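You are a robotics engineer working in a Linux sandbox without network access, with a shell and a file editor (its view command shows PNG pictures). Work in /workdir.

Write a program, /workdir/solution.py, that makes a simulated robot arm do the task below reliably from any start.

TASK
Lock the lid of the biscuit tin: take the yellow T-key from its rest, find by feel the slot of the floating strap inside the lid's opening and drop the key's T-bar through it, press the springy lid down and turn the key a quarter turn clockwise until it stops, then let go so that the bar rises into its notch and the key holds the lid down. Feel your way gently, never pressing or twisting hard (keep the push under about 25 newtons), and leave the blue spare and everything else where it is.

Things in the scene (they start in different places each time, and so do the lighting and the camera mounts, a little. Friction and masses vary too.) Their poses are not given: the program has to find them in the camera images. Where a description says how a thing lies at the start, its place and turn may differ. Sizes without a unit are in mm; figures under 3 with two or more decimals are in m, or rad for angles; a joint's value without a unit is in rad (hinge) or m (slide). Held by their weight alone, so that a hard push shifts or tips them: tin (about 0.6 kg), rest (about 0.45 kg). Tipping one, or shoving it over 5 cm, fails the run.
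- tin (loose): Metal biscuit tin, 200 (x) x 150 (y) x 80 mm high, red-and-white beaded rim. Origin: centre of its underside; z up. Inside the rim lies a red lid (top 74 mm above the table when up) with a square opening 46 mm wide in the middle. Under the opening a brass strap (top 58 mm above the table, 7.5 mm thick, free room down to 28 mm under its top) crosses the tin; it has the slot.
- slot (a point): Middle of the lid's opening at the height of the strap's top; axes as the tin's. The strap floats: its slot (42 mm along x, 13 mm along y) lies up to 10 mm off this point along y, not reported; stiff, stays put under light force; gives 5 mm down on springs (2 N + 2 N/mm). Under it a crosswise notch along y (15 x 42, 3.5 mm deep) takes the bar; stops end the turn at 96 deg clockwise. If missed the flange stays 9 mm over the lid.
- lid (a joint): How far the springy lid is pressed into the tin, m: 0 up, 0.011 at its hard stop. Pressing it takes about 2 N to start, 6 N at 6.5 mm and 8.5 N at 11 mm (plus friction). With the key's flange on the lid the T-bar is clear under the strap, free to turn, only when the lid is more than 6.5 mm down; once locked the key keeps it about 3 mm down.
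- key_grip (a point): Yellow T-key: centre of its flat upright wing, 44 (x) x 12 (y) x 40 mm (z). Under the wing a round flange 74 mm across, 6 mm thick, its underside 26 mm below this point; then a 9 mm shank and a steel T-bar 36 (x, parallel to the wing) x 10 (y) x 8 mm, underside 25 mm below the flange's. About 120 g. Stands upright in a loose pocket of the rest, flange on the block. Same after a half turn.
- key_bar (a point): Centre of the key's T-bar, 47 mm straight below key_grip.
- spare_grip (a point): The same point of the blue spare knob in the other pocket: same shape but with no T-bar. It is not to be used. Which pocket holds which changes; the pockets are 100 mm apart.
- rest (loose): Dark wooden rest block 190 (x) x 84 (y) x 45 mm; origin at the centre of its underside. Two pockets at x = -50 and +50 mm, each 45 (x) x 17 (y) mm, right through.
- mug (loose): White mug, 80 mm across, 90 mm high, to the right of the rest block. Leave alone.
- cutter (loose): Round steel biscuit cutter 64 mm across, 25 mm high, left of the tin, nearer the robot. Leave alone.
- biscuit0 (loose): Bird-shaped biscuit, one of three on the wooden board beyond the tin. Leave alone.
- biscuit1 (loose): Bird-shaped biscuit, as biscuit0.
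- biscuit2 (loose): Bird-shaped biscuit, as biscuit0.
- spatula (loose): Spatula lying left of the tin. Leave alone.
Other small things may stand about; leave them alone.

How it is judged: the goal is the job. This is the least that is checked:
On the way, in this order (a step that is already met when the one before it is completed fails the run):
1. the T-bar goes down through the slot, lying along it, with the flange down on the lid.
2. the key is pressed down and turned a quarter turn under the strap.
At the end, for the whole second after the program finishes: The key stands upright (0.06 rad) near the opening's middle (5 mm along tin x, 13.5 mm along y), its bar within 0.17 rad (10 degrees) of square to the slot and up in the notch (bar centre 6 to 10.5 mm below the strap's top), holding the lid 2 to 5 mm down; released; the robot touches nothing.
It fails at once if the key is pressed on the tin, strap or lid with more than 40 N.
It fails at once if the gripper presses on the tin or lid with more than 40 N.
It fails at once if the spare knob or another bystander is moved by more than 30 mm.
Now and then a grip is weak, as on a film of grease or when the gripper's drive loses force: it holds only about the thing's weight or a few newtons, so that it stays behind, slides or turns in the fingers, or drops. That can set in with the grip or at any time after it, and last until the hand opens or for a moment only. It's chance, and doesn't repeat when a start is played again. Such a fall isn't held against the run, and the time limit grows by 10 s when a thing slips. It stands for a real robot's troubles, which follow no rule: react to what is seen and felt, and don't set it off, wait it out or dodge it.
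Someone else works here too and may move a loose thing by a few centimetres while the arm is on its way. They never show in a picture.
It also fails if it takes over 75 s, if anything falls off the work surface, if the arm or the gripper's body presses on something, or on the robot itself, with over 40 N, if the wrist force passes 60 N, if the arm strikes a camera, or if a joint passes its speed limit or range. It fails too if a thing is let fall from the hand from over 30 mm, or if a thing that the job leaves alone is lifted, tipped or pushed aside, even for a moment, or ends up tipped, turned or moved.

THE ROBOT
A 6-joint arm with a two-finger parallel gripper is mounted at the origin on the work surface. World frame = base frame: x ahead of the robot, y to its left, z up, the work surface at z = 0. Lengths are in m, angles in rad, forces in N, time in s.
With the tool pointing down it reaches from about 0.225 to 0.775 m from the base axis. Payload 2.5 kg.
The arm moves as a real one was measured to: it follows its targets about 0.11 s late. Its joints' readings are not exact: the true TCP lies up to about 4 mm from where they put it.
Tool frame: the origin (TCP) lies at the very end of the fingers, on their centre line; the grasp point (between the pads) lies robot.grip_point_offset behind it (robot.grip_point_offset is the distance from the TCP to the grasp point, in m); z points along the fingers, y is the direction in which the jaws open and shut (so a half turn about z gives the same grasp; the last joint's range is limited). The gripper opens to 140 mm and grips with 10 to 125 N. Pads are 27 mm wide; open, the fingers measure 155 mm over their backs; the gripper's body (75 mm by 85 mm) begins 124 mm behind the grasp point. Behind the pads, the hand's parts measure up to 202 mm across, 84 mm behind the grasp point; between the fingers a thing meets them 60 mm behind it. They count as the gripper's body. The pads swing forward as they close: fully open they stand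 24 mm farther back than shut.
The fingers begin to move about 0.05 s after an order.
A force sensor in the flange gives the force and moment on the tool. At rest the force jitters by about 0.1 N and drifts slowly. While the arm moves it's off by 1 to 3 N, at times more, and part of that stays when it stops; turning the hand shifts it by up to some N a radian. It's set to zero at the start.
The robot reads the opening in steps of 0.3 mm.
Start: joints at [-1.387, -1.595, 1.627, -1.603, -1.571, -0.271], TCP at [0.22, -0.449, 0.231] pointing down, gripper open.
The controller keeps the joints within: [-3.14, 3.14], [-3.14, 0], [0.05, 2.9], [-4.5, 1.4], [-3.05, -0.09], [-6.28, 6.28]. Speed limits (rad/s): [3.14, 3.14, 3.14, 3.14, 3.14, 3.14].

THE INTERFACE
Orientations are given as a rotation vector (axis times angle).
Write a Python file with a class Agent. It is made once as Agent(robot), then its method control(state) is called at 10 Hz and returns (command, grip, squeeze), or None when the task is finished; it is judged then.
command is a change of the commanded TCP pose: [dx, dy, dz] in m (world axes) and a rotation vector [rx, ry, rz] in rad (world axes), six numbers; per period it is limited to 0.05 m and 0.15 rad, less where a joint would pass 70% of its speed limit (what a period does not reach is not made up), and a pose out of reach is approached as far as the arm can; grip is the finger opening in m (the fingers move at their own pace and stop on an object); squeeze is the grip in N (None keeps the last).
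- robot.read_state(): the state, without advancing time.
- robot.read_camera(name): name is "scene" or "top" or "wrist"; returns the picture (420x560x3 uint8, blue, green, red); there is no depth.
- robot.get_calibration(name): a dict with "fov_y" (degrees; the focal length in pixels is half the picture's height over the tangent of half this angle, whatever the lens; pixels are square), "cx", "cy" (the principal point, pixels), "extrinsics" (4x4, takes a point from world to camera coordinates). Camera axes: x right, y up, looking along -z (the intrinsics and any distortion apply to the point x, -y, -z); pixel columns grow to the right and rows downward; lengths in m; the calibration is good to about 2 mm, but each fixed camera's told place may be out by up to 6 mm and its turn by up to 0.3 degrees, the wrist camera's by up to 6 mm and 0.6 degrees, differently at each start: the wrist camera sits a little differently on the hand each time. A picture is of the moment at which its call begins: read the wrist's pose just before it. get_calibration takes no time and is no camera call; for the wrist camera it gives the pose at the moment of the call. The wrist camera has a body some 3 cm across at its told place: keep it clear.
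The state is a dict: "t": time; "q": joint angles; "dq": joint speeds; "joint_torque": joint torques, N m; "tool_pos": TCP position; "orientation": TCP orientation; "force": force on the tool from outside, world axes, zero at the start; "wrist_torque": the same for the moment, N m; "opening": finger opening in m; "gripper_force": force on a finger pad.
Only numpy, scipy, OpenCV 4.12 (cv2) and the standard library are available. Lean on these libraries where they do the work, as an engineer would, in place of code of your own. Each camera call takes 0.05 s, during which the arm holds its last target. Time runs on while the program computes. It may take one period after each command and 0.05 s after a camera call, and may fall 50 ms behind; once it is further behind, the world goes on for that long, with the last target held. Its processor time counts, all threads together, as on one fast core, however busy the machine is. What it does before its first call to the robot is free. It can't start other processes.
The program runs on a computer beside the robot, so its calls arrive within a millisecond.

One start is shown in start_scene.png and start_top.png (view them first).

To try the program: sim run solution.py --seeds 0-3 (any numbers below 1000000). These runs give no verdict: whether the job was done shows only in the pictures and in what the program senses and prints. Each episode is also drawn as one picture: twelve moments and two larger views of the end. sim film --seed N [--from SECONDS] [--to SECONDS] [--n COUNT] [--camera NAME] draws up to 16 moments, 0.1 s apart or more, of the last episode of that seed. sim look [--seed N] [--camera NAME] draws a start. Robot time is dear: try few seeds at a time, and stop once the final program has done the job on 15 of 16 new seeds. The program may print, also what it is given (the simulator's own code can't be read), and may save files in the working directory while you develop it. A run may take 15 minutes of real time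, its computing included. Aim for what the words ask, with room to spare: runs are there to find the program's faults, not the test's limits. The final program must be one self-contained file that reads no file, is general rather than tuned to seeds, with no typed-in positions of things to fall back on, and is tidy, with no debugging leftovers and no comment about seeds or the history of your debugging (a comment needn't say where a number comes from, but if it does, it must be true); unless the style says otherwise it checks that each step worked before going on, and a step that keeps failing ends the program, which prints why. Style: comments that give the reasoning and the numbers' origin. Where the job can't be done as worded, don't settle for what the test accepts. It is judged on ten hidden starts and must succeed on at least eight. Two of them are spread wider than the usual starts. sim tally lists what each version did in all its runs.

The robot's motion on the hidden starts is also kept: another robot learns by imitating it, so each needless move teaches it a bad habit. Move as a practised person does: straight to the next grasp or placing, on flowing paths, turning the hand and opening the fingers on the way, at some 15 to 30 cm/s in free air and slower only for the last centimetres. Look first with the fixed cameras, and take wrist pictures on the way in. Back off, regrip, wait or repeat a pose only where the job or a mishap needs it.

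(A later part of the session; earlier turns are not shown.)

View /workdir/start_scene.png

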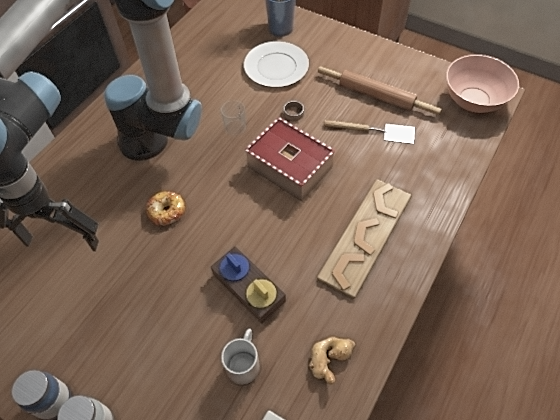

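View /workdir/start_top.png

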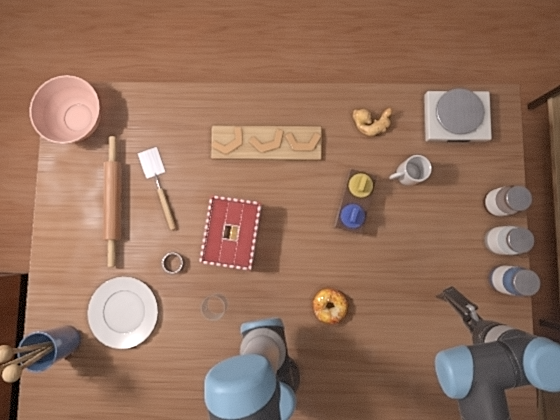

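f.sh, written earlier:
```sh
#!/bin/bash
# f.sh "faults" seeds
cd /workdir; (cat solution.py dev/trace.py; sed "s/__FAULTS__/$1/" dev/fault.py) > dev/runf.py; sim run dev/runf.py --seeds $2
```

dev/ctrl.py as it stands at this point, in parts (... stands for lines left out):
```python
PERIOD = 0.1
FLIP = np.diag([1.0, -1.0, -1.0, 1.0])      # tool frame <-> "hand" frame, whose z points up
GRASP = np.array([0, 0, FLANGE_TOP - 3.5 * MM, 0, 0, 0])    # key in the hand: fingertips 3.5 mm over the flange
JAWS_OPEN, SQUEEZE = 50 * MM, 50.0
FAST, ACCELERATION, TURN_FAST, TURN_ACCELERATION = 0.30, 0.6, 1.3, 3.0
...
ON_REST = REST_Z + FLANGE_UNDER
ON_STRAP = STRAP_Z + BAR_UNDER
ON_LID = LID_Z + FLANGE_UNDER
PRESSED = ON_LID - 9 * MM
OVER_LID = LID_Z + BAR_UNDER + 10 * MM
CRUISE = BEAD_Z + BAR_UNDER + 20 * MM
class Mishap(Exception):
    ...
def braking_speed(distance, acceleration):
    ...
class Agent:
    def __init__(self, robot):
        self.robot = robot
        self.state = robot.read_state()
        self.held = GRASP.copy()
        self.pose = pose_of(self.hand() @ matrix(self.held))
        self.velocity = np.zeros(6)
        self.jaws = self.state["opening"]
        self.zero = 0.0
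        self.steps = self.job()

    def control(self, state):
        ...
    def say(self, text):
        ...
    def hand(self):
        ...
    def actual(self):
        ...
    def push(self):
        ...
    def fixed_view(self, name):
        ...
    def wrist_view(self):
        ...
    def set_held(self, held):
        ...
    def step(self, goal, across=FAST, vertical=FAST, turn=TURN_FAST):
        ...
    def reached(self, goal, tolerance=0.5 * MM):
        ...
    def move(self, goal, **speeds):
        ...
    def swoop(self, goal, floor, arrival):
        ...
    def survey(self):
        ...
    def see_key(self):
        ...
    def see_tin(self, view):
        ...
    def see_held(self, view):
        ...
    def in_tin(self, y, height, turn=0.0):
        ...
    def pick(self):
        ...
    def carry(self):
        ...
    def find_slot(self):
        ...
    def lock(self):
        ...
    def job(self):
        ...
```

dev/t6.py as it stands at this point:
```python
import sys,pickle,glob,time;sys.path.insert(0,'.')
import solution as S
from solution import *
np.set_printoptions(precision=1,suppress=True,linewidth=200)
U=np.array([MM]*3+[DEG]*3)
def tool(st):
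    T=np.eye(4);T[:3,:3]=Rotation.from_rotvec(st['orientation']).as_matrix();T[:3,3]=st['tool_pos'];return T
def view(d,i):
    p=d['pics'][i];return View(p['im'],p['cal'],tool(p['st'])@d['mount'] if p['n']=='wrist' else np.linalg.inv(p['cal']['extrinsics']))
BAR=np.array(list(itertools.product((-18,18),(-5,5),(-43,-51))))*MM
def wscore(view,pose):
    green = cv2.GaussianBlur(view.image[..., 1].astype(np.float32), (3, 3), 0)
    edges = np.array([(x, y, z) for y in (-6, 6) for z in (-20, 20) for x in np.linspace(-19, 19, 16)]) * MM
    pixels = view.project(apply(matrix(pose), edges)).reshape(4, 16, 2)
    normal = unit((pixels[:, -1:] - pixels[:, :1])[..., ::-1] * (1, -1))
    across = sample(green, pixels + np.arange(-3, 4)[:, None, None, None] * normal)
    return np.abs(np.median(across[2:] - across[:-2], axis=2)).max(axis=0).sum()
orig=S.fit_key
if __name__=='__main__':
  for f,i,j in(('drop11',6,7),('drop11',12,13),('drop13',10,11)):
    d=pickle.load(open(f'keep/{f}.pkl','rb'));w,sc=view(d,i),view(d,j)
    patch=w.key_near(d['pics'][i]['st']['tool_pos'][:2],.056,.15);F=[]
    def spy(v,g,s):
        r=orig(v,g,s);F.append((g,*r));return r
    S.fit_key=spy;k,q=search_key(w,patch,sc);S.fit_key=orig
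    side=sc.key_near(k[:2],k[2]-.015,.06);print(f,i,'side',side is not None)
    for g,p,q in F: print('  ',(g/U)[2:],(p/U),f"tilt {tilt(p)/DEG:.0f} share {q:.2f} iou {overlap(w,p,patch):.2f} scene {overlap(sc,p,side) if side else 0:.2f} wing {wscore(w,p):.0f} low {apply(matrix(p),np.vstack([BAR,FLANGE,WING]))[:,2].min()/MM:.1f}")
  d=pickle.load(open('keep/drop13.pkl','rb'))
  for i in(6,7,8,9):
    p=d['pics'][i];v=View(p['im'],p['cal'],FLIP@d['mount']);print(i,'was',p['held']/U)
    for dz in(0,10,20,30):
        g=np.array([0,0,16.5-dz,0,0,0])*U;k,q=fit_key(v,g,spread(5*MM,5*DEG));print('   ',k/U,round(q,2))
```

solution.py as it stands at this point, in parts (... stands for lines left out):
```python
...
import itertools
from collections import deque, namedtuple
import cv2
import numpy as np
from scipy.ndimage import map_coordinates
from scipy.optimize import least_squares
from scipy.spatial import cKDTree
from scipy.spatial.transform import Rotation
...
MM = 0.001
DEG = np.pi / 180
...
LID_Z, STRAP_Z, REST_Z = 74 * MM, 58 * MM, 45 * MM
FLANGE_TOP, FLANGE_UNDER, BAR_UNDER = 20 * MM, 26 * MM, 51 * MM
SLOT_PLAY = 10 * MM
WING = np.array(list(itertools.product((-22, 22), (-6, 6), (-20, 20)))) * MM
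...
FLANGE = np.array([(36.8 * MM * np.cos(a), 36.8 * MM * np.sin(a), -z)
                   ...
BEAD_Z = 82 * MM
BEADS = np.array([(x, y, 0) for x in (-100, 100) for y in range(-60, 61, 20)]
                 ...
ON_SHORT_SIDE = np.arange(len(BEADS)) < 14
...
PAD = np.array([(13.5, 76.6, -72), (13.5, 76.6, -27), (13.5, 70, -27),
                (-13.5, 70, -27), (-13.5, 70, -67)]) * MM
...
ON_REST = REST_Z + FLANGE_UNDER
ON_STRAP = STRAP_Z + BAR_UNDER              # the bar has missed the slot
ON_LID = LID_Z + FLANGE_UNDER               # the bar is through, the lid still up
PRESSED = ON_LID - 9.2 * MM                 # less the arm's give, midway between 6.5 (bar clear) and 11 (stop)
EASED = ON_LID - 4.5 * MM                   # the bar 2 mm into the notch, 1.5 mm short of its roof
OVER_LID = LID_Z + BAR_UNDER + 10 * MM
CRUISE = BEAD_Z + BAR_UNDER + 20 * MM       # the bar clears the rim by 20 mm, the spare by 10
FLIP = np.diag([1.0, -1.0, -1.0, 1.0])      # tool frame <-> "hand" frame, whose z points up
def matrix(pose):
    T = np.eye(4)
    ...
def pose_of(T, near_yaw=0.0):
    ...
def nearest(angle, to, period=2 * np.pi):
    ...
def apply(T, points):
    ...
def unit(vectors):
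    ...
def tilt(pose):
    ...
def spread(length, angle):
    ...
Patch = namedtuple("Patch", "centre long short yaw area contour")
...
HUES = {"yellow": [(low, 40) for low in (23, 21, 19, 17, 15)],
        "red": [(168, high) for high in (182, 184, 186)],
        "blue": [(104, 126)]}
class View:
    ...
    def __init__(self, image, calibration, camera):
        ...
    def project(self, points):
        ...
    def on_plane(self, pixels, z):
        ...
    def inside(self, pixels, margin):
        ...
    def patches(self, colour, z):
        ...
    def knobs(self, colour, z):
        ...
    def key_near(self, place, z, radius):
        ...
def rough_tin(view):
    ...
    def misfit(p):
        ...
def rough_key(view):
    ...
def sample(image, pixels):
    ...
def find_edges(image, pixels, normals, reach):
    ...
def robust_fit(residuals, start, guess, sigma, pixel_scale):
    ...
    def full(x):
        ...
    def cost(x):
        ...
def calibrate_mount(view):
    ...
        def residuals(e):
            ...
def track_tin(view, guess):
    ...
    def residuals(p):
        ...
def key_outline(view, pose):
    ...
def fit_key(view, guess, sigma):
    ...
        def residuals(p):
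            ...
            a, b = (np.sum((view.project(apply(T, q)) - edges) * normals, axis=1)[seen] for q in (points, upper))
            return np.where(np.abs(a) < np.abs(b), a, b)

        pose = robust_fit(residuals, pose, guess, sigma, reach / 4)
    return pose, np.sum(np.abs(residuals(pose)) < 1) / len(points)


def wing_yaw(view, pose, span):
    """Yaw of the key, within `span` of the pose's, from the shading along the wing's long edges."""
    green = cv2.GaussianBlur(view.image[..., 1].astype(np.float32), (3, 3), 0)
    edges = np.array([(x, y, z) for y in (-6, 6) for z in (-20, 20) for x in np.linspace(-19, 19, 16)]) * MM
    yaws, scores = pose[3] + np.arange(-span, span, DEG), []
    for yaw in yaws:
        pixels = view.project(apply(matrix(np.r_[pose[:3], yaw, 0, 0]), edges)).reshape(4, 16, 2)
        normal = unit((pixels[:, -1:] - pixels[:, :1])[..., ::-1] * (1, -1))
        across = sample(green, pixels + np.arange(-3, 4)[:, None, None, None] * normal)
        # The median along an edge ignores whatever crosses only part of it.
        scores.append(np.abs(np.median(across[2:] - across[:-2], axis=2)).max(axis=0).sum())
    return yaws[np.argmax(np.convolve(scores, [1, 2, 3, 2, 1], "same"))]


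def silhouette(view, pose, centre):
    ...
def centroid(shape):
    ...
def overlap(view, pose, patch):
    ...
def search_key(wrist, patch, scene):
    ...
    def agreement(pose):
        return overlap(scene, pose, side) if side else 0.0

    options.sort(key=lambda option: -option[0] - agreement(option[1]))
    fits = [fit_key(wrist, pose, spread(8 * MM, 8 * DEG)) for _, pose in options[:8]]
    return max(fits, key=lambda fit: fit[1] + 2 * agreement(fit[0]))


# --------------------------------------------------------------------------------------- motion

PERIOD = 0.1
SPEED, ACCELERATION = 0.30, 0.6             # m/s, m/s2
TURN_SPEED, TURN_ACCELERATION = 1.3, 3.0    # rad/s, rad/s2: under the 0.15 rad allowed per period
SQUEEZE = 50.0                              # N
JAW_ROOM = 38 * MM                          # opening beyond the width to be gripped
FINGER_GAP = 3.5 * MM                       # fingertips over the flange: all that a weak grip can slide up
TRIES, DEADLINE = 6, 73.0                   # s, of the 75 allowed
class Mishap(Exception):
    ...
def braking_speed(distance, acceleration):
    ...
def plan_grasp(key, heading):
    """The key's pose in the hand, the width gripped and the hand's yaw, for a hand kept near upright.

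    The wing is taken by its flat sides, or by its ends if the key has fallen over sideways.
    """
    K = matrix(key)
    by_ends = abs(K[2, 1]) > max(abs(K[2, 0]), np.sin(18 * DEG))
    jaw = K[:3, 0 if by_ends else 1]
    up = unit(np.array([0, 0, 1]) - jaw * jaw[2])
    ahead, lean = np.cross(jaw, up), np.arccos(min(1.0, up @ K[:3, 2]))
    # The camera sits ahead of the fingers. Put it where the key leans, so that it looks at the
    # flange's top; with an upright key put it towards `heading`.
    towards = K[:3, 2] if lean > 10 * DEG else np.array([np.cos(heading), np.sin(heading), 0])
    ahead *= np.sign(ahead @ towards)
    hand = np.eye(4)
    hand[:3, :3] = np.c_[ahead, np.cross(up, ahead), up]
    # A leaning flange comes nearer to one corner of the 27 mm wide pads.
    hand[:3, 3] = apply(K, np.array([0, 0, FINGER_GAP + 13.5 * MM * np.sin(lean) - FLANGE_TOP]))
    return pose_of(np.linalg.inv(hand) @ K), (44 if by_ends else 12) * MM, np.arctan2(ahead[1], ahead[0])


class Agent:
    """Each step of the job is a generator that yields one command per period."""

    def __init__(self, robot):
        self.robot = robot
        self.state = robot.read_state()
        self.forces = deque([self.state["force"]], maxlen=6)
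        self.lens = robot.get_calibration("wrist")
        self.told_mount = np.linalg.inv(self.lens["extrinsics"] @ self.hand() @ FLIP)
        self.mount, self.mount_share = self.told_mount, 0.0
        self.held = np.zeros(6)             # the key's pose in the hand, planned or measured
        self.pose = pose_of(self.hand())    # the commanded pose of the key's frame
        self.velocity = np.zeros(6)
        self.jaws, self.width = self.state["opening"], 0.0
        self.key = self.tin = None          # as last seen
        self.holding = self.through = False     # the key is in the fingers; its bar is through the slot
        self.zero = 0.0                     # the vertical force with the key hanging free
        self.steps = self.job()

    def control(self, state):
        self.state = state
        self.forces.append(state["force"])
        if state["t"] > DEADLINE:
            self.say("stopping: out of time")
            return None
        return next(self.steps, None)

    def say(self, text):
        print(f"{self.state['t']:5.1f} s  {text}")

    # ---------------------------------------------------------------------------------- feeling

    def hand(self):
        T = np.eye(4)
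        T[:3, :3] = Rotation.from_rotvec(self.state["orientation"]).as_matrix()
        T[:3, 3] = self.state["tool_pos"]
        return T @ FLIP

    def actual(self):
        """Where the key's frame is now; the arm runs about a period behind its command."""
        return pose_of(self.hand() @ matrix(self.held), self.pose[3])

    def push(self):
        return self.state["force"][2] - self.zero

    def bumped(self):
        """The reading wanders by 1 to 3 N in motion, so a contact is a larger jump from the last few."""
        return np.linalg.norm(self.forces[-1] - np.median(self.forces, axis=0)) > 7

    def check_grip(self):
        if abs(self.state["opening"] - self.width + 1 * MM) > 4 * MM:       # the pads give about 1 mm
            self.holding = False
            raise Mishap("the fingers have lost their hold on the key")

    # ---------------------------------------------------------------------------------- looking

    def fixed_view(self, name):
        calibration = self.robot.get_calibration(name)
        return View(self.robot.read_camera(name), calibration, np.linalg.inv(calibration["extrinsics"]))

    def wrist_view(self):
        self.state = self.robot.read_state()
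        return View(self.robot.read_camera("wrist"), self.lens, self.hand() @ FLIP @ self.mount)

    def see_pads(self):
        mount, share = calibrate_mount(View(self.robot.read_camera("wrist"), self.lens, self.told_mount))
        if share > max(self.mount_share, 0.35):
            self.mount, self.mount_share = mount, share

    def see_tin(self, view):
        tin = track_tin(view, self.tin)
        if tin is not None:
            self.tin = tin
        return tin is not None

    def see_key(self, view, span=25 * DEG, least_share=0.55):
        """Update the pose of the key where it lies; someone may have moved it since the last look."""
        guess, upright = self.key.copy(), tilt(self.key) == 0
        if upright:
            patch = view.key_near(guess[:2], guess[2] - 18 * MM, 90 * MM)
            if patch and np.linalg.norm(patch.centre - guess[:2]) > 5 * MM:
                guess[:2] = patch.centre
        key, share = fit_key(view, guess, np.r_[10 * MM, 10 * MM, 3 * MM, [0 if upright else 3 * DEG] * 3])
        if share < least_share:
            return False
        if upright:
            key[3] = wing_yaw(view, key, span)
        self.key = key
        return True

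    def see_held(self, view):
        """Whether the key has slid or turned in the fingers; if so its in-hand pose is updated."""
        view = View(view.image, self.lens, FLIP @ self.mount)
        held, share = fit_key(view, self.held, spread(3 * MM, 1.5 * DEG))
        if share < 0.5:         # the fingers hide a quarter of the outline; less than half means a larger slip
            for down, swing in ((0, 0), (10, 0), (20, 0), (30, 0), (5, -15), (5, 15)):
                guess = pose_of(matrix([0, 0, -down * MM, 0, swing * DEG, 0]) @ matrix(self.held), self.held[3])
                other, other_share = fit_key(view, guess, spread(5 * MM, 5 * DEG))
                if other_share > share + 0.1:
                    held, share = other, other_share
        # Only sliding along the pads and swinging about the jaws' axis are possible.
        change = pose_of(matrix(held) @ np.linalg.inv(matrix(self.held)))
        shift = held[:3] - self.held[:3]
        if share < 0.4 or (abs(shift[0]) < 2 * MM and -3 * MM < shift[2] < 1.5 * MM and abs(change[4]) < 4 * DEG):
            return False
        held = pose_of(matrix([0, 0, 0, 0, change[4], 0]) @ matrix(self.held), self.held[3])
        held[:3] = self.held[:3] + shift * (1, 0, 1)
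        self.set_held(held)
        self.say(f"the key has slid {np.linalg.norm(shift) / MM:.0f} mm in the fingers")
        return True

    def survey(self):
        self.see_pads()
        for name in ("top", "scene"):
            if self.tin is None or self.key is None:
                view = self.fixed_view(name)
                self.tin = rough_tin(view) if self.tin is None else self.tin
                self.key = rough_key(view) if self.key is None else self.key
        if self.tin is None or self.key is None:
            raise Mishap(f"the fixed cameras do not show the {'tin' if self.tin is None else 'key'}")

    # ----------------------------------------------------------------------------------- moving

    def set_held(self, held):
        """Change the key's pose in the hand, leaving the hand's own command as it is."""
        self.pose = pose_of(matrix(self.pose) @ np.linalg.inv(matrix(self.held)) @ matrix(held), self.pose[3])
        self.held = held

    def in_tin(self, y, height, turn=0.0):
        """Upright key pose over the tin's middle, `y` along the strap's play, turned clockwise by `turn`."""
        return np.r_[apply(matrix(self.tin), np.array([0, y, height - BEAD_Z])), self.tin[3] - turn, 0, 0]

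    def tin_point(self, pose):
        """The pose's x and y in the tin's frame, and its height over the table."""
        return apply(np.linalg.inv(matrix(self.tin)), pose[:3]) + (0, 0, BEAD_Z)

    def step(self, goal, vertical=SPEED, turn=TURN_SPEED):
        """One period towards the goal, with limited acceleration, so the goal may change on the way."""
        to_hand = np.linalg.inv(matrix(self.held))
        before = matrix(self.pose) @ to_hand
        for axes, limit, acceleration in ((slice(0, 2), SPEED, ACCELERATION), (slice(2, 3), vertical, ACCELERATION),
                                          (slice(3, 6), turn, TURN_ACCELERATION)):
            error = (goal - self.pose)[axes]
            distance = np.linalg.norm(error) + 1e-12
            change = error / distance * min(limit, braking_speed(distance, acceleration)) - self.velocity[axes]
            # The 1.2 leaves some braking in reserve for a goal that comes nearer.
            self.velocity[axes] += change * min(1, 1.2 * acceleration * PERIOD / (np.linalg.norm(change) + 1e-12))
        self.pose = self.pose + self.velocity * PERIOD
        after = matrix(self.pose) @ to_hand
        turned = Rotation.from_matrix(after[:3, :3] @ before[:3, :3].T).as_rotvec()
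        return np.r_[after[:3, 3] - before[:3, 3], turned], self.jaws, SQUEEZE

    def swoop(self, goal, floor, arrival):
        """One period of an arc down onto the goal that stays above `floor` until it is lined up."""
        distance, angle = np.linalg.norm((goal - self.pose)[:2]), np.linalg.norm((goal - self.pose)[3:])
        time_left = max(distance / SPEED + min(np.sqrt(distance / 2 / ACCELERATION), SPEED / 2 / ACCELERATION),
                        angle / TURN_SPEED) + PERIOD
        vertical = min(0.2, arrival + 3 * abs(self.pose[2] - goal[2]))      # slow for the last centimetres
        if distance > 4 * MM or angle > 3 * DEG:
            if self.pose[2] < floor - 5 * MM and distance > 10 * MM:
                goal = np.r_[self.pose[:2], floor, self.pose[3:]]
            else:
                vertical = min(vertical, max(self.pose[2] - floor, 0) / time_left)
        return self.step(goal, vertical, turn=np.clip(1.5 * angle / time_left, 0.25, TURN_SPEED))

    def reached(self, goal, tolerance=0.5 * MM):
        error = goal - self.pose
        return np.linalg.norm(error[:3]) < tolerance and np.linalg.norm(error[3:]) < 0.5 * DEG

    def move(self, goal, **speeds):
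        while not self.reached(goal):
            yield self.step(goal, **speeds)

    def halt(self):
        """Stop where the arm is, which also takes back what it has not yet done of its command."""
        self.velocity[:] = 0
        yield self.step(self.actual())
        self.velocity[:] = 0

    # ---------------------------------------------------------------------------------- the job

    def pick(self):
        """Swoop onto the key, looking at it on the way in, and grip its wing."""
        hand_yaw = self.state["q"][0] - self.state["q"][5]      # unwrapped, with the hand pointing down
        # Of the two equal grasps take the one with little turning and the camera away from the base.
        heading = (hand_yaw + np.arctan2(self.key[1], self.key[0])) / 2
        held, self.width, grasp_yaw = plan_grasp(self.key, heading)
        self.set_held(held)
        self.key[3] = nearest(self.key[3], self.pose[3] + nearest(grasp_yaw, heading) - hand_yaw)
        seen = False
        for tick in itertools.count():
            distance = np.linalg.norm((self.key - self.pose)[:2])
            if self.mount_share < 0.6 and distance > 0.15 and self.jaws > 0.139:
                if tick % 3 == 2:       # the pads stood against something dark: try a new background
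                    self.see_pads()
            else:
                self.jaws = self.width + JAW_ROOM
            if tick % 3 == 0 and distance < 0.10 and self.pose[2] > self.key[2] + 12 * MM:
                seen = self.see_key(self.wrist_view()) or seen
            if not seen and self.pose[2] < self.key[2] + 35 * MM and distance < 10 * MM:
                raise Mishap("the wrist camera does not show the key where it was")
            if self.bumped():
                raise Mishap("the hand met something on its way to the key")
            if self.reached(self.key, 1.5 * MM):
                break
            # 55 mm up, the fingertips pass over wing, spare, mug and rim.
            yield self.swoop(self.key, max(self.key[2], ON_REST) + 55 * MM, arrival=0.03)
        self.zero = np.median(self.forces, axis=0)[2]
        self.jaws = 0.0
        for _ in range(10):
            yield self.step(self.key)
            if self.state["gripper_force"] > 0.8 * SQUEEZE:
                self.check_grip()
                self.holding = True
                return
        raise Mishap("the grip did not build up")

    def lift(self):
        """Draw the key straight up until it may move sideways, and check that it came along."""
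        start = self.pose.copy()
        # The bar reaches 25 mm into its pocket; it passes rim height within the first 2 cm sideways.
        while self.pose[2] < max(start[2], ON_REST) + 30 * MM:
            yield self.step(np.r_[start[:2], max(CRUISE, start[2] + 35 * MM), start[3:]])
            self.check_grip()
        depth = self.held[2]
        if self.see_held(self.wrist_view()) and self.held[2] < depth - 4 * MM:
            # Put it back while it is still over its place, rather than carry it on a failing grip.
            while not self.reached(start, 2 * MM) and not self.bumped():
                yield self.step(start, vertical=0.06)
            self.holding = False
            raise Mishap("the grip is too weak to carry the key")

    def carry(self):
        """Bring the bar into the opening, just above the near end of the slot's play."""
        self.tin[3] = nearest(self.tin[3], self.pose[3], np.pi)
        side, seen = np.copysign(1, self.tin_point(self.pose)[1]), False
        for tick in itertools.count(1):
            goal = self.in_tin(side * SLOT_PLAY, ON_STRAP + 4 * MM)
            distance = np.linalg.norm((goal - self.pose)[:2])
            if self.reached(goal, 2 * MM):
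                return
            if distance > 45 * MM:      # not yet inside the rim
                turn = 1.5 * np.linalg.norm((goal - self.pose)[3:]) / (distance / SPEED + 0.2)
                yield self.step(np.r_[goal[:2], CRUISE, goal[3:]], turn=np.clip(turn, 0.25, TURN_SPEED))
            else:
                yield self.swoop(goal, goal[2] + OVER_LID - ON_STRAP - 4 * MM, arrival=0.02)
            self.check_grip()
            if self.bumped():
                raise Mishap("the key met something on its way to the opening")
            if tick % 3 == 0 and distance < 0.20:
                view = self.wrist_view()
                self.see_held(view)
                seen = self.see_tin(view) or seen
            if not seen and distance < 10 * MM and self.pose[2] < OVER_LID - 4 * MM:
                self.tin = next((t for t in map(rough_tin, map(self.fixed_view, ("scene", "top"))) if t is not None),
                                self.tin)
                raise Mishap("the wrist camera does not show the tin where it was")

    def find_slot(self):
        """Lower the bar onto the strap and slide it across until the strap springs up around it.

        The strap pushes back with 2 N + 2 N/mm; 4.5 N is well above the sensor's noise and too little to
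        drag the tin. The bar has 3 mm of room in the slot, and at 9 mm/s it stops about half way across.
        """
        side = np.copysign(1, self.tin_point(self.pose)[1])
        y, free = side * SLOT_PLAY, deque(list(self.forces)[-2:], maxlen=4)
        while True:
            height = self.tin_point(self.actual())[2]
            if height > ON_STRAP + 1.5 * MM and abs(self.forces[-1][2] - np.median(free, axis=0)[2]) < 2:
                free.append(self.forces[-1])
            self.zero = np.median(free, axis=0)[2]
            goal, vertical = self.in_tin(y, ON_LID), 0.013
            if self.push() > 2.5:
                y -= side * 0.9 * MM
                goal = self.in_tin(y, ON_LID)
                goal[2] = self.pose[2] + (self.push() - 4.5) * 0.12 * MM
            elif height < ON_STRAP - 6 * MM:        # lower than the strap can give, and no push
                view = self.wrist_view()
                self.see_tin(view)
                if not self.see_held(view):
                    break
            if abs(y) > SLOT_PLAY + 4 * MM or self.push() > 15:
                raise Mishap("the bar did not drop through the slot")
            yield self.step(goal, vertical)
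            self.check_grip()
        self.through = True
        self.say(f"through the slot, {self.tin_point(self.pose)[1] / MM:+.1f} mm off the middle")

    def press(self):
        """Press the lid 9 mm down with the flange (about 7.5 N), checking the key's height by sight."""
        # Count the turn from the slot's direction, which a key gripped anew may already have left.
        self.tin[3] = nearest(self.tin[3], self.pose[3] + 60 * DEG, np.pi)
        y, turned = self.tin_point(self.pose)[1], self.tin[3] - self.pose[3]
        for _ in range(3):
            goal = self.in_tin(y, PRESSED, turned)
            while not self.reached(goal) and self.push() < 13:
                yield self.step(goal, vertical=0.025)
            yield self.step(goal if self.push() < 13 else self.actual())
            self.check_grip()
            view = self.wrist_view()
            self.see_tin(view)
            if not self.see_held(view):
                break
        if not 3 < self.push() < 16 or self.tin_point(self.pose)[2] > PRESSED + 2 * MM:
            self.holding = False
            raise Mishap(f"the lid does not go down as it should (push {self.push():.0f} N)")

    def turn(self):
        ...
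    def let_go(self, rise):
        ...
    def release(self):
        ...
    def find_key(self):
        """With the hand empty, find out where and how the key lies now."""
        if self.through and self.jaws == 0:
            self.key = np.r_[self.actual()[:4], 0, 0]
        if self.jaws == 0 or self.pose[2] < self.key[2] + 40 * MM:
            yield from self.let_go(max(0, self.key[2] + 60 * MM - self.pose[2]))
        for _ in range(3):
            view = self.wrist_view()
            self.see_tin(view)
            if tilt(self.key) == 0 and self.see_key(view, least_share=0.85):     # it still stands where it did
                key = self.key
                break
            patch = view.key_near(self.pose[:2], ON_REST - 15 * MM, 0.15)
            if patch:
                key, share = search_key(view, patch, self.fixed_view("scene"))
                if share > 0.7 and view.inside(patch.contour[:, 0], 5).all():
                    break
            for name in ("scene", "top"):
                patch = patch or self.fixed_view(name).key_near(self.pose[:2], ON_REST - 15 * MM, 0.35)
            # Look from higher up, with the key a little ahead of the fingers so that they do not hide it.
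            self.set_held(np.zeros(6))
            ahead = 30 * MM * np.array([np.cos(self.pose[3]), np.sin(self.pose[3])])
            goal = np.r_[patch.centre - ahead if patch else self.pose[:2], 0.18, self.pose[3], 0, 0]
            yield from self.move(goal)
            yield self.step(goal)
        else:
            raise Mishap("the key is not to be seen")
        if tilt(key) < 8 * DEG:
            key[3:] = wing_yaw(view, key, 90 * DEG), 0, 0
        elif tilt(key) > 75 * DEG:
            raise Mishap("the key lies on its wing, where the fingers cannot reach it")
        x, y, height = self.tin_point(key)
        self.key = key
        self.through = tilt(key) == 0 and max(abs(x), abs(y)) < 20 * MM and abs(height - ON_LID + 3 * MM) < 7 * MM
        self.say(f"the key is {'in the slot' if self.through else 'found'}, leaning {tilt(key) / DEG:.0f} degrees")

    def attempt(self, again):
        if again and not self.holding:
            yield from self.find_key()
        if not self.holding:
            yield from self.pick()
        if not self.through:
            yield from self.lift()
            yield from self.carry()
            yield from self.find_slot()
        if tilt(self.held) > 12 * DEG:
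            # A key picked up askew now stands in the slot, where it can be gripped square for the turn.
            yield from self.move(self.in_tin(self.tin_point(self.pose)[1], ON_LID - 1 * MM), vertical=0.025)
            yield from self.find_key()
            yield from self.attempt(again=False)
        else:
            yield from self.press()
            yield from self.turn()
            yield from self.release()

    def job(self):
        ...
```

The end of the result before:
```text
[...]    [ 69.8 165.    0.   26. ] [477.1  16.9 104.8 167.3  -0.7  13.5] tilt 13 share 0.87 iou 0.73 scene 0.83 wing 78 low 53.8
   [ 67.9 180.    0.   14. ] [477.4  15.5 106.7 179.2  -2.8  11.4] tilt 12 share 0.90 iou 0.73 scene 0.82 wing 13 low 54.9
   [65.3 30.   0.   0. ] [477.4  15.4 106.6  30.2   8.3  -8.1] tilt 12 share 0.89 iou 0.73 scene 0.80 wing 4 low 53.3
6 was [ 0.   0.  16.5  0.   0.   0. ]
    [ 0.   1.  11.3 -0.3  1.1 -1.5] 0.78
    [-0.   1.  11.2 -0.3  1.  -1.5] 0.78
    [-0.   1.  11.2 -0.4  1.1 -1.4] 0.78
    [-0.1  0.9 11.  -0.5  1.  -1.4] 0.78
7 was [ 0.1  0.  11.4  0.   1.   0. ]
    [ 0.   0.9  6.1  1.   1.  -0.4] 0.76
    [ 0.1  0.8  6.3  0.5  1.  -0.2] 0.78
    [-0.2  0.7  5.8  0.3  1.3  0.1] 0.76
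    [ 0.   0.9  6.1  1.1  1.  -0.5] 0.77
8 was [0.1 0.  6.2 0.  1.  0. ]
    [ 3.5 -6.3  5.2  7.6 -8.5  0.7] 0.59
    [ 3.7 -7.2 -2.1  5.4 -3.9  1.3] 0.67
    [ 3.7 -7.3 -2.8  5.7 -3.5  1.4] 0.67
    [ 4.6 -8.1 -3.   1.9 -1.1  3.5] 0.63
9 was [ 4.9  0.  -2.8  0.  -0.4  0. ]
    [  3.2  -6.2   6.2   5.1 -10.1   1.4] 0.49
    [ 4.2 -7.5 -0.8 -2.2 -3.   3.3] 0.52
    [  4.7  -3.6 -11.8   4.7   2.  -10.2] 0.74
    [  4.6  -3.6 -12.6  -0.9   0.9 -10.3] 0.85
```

```bash
cd /workdir; python3 - <<'E'
s=open('solution.py').read()
def rep(a,b):
    global s
    assert s.count(a)==1,a
    s=s.replace(a,b)
def between(a,b,new):
    global s
    i=s.index(a);j=s.index(b,i);s=s[:i]+new+s[j:]
between('def wing_yaw(','# --------------------------------------------------------------------------------------- motion','''def fit_wing(view, pose, span):
    """The pose spun about the key's axis, by up to `span`, onto the shading along the wing's long edges.

    The round flange says nothing about this angle. Also returns how clearly the edges show.
    """
    green = cv2.GaussianBlur(view.image[..., 1].astype(np.float32), (3, 3), 0)
    edges = np.array([(x, y, z) for y in (-6, 6) for z in (-20, 20) for x in np.linspace(-19, 19, 16)]) * MM
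    options, scores = [matrix(pose) @ matrix([0, 0, 0, a, 0, 0]) for a in np.arange(-span, span, 1.5 * DEG)], []
    for T in options:
        pixels = view.project(apply(T, edges)).reshape(4, 16, 2)
        normal = unit((pixels[:, -1:] - pixels[:, :1])[..., ::-1] * (1, -1))
        across = sample(green, pixels + np.arange(-3, 4)[:, None, None, None] * normal)
        # The median along an edge ignores whatever crosses only part of it.
        scores.append(np.abs(np.median(across[2:] - across[:-2], axis=2)).max(axis=0).sum())
    best = np.argmax(np.convolve(scores, [1, 2, 1], "same"))
    return pose_of(options[best], pose[3]), scores[best]


def search_key(view, patch):
    """Pose of a key that may lie any way, and the share of its silhouette that fits."""
    def moments(mask):
        m = cv2.moments(mask, binaryImage=True)
        return np.array([m["m10"], m["m01"]]) / max(m["m00"], 1), m["m00"]

    def silhouette(pose):
        mask = np.zeros_like(seen)
        for part in (FLANGE, WING):
            pixels = view.project(apply(matrix(pose), part)) - corner
            cv2.fillConvexPoly(mask, cv2.convexHull((pixels * 16).astype(np.int32)), 1, shift=4)
        return mask

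    corner = patch.contour[:, 0].mean(axis=0).astype(np.int32) - 120
    seen = cv2.fillPoly(np.zeros((240, 240), np.uint8), [patch.contour - corner], 1)
    centre, area = moments(seen)
    # On a flat surface the key rests on the flange's rim and on the bar's side (38 degrees), the bar's
    # end (53) or the wing (128); caught in the pocket or the opening, or on an edge, it leans less.
    leans = [(0, 0), (0, 14), (0, 26), (0, 38), (0, 52), (53, 0), (0, 128)]
    options = []
    for (pitch, roll), yaw in itertools.product(leans, range(0, 360, 15)):
        pose = np.r_[patch.centre, ON_REST, np.array([yaw, pitch, roll]) * DEG]
        for _ in range(2):          # match the patch's centroid by the place and its size by the distance
            drawn, size = moments(silhouette(pose))
            pose[:2] += np.diff(view.on_plane(corner + np.array([drawn, centre]), pose[2]), axis=0)[0]
            pose[:3] += (pose[:3] - view.camera[:3, 3]) * (np.sqrt(size / area) - 1)
        options.append((cv2.countNonZero(silhouette(pose) ^ seen), pose))
    # The flange looks alike leaning towards the camera or away, so refine several distinct leans and
    # let the wing's edges decide.
    axes, fits = [], []
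    for _, pose in sorted(options, key=lambda option: option[0]):
        axis = matrix(pose)[:3, 2]
        if len(axes) < 7 and all(axis @ other < np.cos(20 * DEG) for other in axes):
            axes.append(axis)
            pose = fit_wing(view, fit_key(view, pose, spread(10 * MM, 10 * DEG))[0], 90 * DEG)[0]
            pose, share = fit_key(view, pose, spread(5 * MM, 4 * DEG))
            fits.append((*fit_wing(view, pose, 12 * DEG), share))
    clearest = max(edges for _, edges, share in fits) + 1
    pose, _, share = max(fits, key=lambda fit: fit[2] + 0.4 * fit[1] / clearest)
    return pose, share


''')
between('    def see_key(','    def survey(','''    def see_key(self, view, least_share=0.55):
        """Update the pose of the key where it lies; someone may have moved it since the last look."""
        guess, upright = self.key.copy(), tilt(self.key) == 0
        if upright:
            patch = view.key_near(guess[:2], guess[2] - 18 * MM, 90 * MM)
            if patch and np.linalg.norm(patch.centre - guess[:2]) > 5 * MM:
                guess[:2] = patch.centre
        key, share = fit_key(view, guess, np.r_[10 * MM, 10 * MM, 3 * MM, [0 if upright else 2 * DEG] * 3])
        if share >= least_share:
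            self.key = fit_wing(view, key, (25 if upright else 9) * DEG)[0]
        return share >= least_share

    def see_held(self, view):
        """Whether the key has slid or swung in the fingers; if so its pose in the hand is updated."""
        self.gripped = self.state["opening"]
        view = View(view.image, self.lens, FLIP @ self.mount)
        held, share = fit_key(view, self.held, spread(3 * MM, 1.5 * DEG))
        if share < 0.62:        # the fingers hide only a quarter of the outline, so it has moved far
            for down, swing in ((0, 0), (10, 0), (20, 0), (-10, 0), (5, -15), (5, 15)):
                guess = pose_of(matrix([0, 0, -down * MM, 0, swing * DEG, 0]) @ matrix(self.held), self.held[3])
                other, other_share = fit_key(view, guess, spread(5 * MM, 5 * DEG))
                if other_share > share + 0.08:
                    held, share = other, other_share
        # A firmly held key measures up to 2 mm low, 1 mm off in other ways and 2 degrees askew.
        shift, swing = held[:3] - self.held[:3], pose_of(matrix(held) @ np.linalg.inv(matrix(self.held)))[4:]
        swing[np.abs(swing) < 4 * DEG] = 0
        if share < 0.4 or (np.abs(shift[:2]).max() < 2.5 * MM and -3 * MM < shift[2] < 1.5 * MM and not swing.any()):
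            return False
        # The pads keep the wing's direction.
        held[3:] = pose_of(matrix([0, 0, 0, 0, *swing]) @ matrix(self.held), self.held[3])[3:]
        self.set_held(held)
        self.slid = True
        self.say(f"the key has slid {np.linalg.norm(shift) / MM:.0f} mm in the fingers")
        return True

    def watch_grip(self):
        """Check the grip by feel, and by sight as soon as it feels different or once it has slipped."""
        if abs(self.state["opening"] - self.width + 2 * MM) > 4.5 * MM:     # the pads give 1 to 3 mm
            self.holding = False
            raise Mishap("the fingers have lost their hold on the key")
        # A key that slides towards the fingertips lets them close a little further.
        changed = abs(self.state["opening"] - self.gripped) > 0.5 * MM
        if changed or self.state["gripper_force"] < 0.6 * SQUEEZE or (self.slid and not self.through):
            self.see_held(self.wrist_view())

''')
between('''
    def check_grip(self):''','''
    # ---------------------------------------------------------------------------------- looking''','')
between('    def bumped(self):','''
    # ---------------------------------------------------------------------------------- looking''','''    def jolt(self):
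        """The force's jump from the last few readings. In free motion it stays under about 4 N."""
        return np.linalg.norm(self.forces[-1] - np.median(self.forces, axis=0))
''')
rep('''        self.jaws, self.width = self.state["opening"], 0.0
''','''        self.jaws = self.state["opening"]
        self.width = self.gripped = 0.0     # the width to be gripped; the opening at the last look at the key
''')
rep('''        self.holding = self.through = False     # the key is in the fingers; its bar is through the slot
''','''        self.holding = self.slid = False    # the key is in the fingers; it has slid since it was gripped
        self.through = False                # its bar is through the slot
''')
between('    def step(self','    def swoop(','''    def command(self, pose):
        """The order that takes the commanded pose to `pose` in one period."""
        before, after = (matrix(p) @ np.linalg.inv(matrix(self.held)) for p in (self.pose, pose))
        self.pose = pose
        turned = Rotation.from_matrix(after[:3, :3] @ before[:3, :3].T).as_rotvec()
        return np.r_[after[:3, 3] - before[:3, 3], turned], self.jaws, SQUEEZE

    def step(self, goal, vertical=SPEED, turn=TURN_SPEED):
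        """One period towards the goal, with limited acceleration, so the goal may change on the way."""
        for axes, limit, acceleration in ((slice(0, 2), SPEED, ACCELERATION), (slice(2, 3), vertical, ACCELERATION),
                                          (slice(3, 6), turn, TURN_ACCELERATION)):
            error = (goal - self.pose)[axes]
            distance = np.linalg.norm(error) + 1e-12
            change = error / distance * min(limit, braking_speed(distance, acceleration)) - self.velocity[axes]
            # The 1.2 leaves some braking in reserve for a goal that comes nearer.
            self.velocity[axes] += change * min(1, 1.2 * acceleration * PERIOD / (np.linalg.norm(change) + 1e-12))
        return self.command(self.pose + self.velocity * PERIOD)

''')
rep('def swoop(self, goal, floor, arrival):','def swoop(self, goal, floor, arrival, wary):')
rep('''        vertical = min(0.2, arrival + 3 * abs(self.pose[2] - goal[2]))      # slow for the last centimetres
''','''        vertical = min(0.2, arrival + (0.7 if wary else 3) * abs(self.pose[2] - goal[2]))   # slow at the end
''')
between('    def halt(self):','    # ---------------------------------------------------------------------------------- the job','''    def halt(self, back=0.0):
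        """Stop where the arm is, or `back` above it, which takes back what it has not yet done."""
        self.velocity[:] = 0
        pose = self.actual() + (0, 0, back, 0, 0, 0)
        pose[3:] = self.pose[3:] + np.clip(pose[3:] - self.pose[3:], -0.08, 0.08)       # within a period's limit
        yield self.command(pose)

    def guard(self, limit, what):
        if self.jolt() > limit:
            yield from self.halt(back=4 * MM)
            raise Mishap(what)

''')
rep('def pick(self):','def pick(self, wary):')
between('''            if tick % 3 == 0 and distance < 0.10''','''        self.zero = np.median(self.forces''','''            if tick % 3 == 0 and distance < 0.10 and self.pose[2] > self.key[2] + (30 if wary else 12) * MM:
                # The pose of a key that has fallen is less sure, and must hold up in the last look.
                seen = self.see_key(self.wrist_view(), 0.62 if wary else 0.55) or (seen and not wary)
            if not seen and self.pose[2] < self.key[2] + 48 * MM and distance < 10 * MM:
                yield from self.halt()
                raise Mishap("the wrist camera does not show the key as expected")
            if self.reached(self.key, 1.5 * MM):
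                break
            # 55 mm up, the fingertips pass over wing, spare, mug and rim.
            yield self.swoop(self.key, max(self.key[2], ON_REST) + 55 * MM, 0.02 if wary else 0.03, wary)
            yield from self.guard(7, "the hand met something on its way to the key")
''')
rep('''                self.check_grip()
                self.holding = True
''','''                self.holding, self.slid, self.gripped = True, False, self.state["opening"]
                self.watch_grip()
''')
between('    def lift(self):','    def carry(self):','''    def lift(self):
        """Draw the key straight up until it may move sideways, and check that it came along."""
        start, depth = self.pose.copy(), self.held[2]
        up = np.r_[start[:2], max(CRUISE, start[2] + 35 * MM), start[3:]]
        # The bar reaches 25 mm into its pocket, and it passes rim height within the first 2 cm sideways.
        while self.pose[2] < max(start[2], ON_REST) + 30 * MM and self.held[2] > depth - 4 * MM:
            yield self.step(up)
            self.watch_grip()
        self.see_held(self.wrist_view())
        if self.held[2] > depth - 4 * MM:
            return
        # Rather than carry it on a failing grip, put it back while it is still over its place. It is let
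        # go a few millimetres early, as what it stands on does not give.
        yield from self.halt()
        while self.pose[2] > start[2] + 6 * MM and self.jolt() < 3:
            yield self.step(start, vertical=0.02)
            self.watch_grip()
        yield from self.halt()
        self.holding = False
        raise Mishap("the grip is too weak to carry the key")

''')
between('''                yield self.swoop(goal, goal[2] + OVER_LID''','''            if tick % 3 == 0 and distance < 0.20''','''                yield self.swoop(goal, goal[2] + OVER_LID - ON_STRAP - 4 * MM, 0.02, self.slid)
            yield from self.guard(4.5 if self.slid else 7, "the key met something on its way to the opening")
            self.watch_grip()
''')
rep('''                raise Mishap("the bar did not drop through the slot")
''','''                yield from self.halt(back=2 * MM)
                raise Mishap("the bar did not drop through the slot")
''')
s=s.replace('self.check_grip()','self.watch_grip()')
rep('''            yield from self.pick()
''','''            yield from self.pick(wary=again and not self.through and tilt(self.key) > 0)
''')
between('''            patch = view.key_near(self.pose[:2], ON_REST - 15 * MM, 0.15)''','''        elif tilt(key) > 75''','''            patch = view.key_near(self.pose[:2], ON_REST - 15 * MM, 0.15)
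            if patch and looks and view.inside(patch.contour[:, 0], 5).all():
                key, share = search_key(view, patch)
                if share > 0.7:
                    break
            for name in ("scene", "top"):
                patch = patch or self.fixed_view(name).key_near(self.pose[:2], ON_REST - 15 * MM, 0.35)
            # Go over it, with the key a little ahead of the fingers so that they do not hide it.
            self.set_held(np.zeros(6))
            ahead = 35 * MM * np.array([np.cos(self.pose[3]), np.sin(self.pose[3])])
            goal = np.r_[patch.centre - ahead if patch else self.pose[:2], 0.16 + 0.01 * looks, self.pose[3], 0, 0]
            while not self.reached(goal):
                yield self.step(goal if self.pose[2] > 0.11 else np.r_[self.pose[:2], goal[2], self.pose[3:]])
            yield self.step(goal)
        else:
            raise Mishap("the key is not to be seen")
        if tilt(key) < 7 * DEG:
            key[4:] = 0
''')
rep('''        for _ in range(3):
            view = self.wrist_view()
            self.see_tin(view)
            if tilt''','''        for looks in range(3):
            view = self.wrist_view()
            self.see_tin(view)
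            if tilt''')
rep('''        if tilt(self.held) > 12 * DEG:
            # A key picked up askew now stands in the slot, where it can be gripped square for the turn.
''','''        if tilt(self.held) > 8 * DEG or self.held[2] < FLANGE_TOP - FINGER_GAP - 8 * MM:
            # A key held askew or by its tip now stands in the slot, where it can be gripped well for the turn.
''')
open('solution.py','w').write(s)
E
cat > dev/t7.py <<'E'
import sys;sys.path.insert(0,'dev')
from t6 import *
for f,idx in(('drop11',(6,8,9,10,11,12,14,15,16,17,18,19,20,21,2,3)),('drop13',(10,12,13,14))):
    d=pickle.load(open(f'keep/{f}.pkl','rb'))
    for i in idx:
        w=view(d,i);patch=w.key_near(d['pics'][i]['st']['tool_pos'][:2],.056,.15)
        if not patch: print(i,'none');continue
        t=time.time();k,q=search_key(w,patch);print(f,i,k/U,matrix(k)[:3,2]*10,f"tilt {tilt(k)/DEG:.0f} share {q:.2f} {time.time()-t:.2f}")
E
python3 dev/t7.py
```

```text
drop11 6 [ 464.5 -103.    40.2  150.4   -0.6   37.9] [3.1 5.3 7.9] tilt 38 share 1.00 0.71
drop11 8 [ 466.1 -104.3   44.3  149.8   -2.1   37.9] [3.3 5.2 7.9] tilt 38 share 0.85 0.71
drop11 9 [ 466.3 -105.1   43.2  149.7   -2.9   37.3] [3.4 5.  7.9] tilt 37 share 0.85 0.81
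drop11 10 [ 464.4 -101.2   37.2  149.2   -0.5   37.8] [3.2 5.2 7.9] tilt 38 share 0.81 0.78
drop11 11 [ 464.7 -101.    37.6  150.5   -1.8   38.2] [3.3 5.3 7.9] tilt 38 share 0.72 0.75
drop11 12 [467.6 -93.1  37.9 151.1  -0.6  38. ] [3.  5.3 7.9] tilt 38 share 0.82 0.72
drop11 14 [467.7 -93.3  37.8 151.7  -1.1  37.9] [3.  5.3 7.9] tilt 38 share 0.84 0.67
drop11 15 [467.5 -93.4  38.6 151.9  -1.2  37.7] [3.  5.3 7.9] tilt 38 share 0.91 0.67
drop11 16 [467.8 -93.9  39.1 152.7  -1.7  38. ] [3.  5.4 7.9] tilt 38 share 0.85 0.82
drop11 17 [467.3 -95.5  38.2 152.6  -2.   37.6] [3.1 5.3 7.9] tilt 38 share 0.91 0.71
drop11 18 [467.7 -96.4  39.4 152.2  -1.5  38. ] [3.1 5.3 7.9] tilt 38 share 0.97 0.72
drop11 19 [467.8 -96.8  40.2 151.7  -0.3  37.6] [2.9 5.4 7.9] tilt 38 share 1.00 0.69
drop11 20 [468.2 -96.5  40.5 151.9  -0.7  38.3] [3.  5.4 7.8] tilt 38 share 1.00 0.69
drop11 21 [467.8 -96.7  38.7 151.5  -0.5  37.6] [3.  5.3 7.9] tilt 38 share 1.00 0.72
drop11 2 [ 444.  -284.9   44.3  169.6  -21.8  145. ] [-2.   6.2 -7.6] tilt 139 share 0.98 0.71
drop11 3 [ 448.8 -293.8   72.9  160.3    0.3    3.7] [ 0.2  0.6 10. ] tilt 4 share 0.96 0.75
drop13 10 [477.6  15.5 106.5 166.1  -0.5  11.8] [0.6 2.  9.8] tilt 12 share 0.95 0.70
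drop13 12 [ 469.4   18.4   61.4  348.1   23.2 -166.8] [-3.3  3.  -9. ] tilt 154 share 0.78 0.74
drop13 13 [478.3  18.3 106.1 166.5  -0.7  14.5] [0.7 2.4 9.7] tilt 15 share 0.95 0.64
drop13 14 [478.4  18.4 106.1 166.3  -0.6  14.8] [0.7 2.5 9.7] tilt 15 share 0.92 0.62
```

```bash
cd /workdir; python3 - <<'E'
s=open('solution.py').read()
a='''    pose, _, share = max(fits, key=lambda fit: fit[2] + 0.4 * fit[1] / clearest)
'''
b='''    # It falls bar first and seldom tumbles right over, so lying on the wing must fit clearly better.
    pose, _, share = max(fits, key=lambda fit: fit[2] + 0.4 * fit[1] / clearest - 0.25 * (tilt(fit[0]) > 90 * DEG))
'''
assert a in s; open('solution.py','w').write(s.replace(a,b))
E
python3 dev/t7.py | tail -6
(dev/f.sh "[('lift',0,14,4)]" 118; dev/f.sh "[('carry',6,16,2)]" 10;  dev/f.sh "[('carry',12,16,2)]" 13) | grep -v "drawn\|^1 run"
```

```text
drop11 2 [ 444.2 -296.    83.   340.2   -9.4    0.2] [-1.6  0.5  9.9] tilt 9 share 0.93 0.80
drop11 3 [ 448.8 -293.8   72.9  160.3    0.3    3.7] [ 0.2  0.6 10. ] tilt 4 share 0.96 0.78
drop13 10 [477.6  15.5 106.5 166.1  -0.5  11.8] [0.6 2.  9.8] tilt 12 share 0.95 0.70
drop13 12 [477.4  21.2 107.  160.5   5.1  18.9] [0.3 3.3 9.4] tilt 20 share 0.81 0.76
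drop13 13 [478.3  18.3 106.1 166.5  -0.7  14.5] [0.7 2.4 9.7] tilt 15 share 0.95 0.76
drop13 14 [478.4  18.4 106.1 166.3  -0.6  14.8] [0.7 2.5 9.7] tilt 15 share 0.92 0.72
seed 118: ran (15.35 s)
  peaks (forces smoothed over 0.04 s; joint_speed as a share of its limit): {'wrist_N': 13.51, 'joint_speed': 0.41}; upsets: ['tin was moved 15 mm at 7.2 s']
  printed:
    FAULT ('lift', 0, 14, 4)
    fault on at 2.85 [-262.58  500.25   67.66]
      3.1 s  the key has slid 22 mm in the fingers
      3.4 s  the grip is too weak to carry the key
      4.1 s  the key is found, leaning 0 degrees
      9.8 s  through the slot, -8.2 mm off the middle
     12.8 s  turned 97 degrees
     14.0 s  locked: lid about 3.4 mm down, bar +0 degrees off square
    /workdir/data/run_475_219.pkl cpu max 0.073
seed 10: ran (23.48 s, 0.93 s of it while the program computed)
  peaks (forces smoothed over 0.04 s; joint_speed as a share of its limit): {'wrist_N': 6.43, 'joint_speed': 0.55}
  printed:
    FAULT ('carry', 6, 16, 2)
    fault on at 3.1 [  42.28 -384.94  152.91]
      3.6 s  the fingers have lost their hold on the key
      6.0 s  the key is found, leaning 38 degrees
     14.4 s  through the slot, +3.6 mm off the middle
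     15.3 s  the key is in the slot, leaning 0 degrees
     21.0 s  turned 97 degrees
     22.1 s  locked: lid about 2.7 mm down, bar +0 degrees off square
    /workdir/data/run_519_107.pkl cpu max 1.104
seed 13: ran (16.65 s)
  peaks (forces smoothed over 0.04 s; joint_speed as a share of its limit): {'wrist_N': 6.96, 'joint_speed': 0.41}; upsets: ['tin was moved 32 mm at 3.5 s']
  printed:
    FAULT ('carry', 12, 16, 2)
    fault on at 4.05 [ 15.73 -51.25 155.1 ]
      4.4 s  the key has slid 20 mm in the fingers
      9.5 s  through the slot, +9.9 mm off the middle
     10.4 s  the key is in the slot, leaning 0 degrees
     14.2 s  turned 95 degrees
     15.3 s  locked: lid about 3.6 mm down, bar +1 degrees off square
    /workdir/data/run_498_44.pkl cpu max 0.114
```

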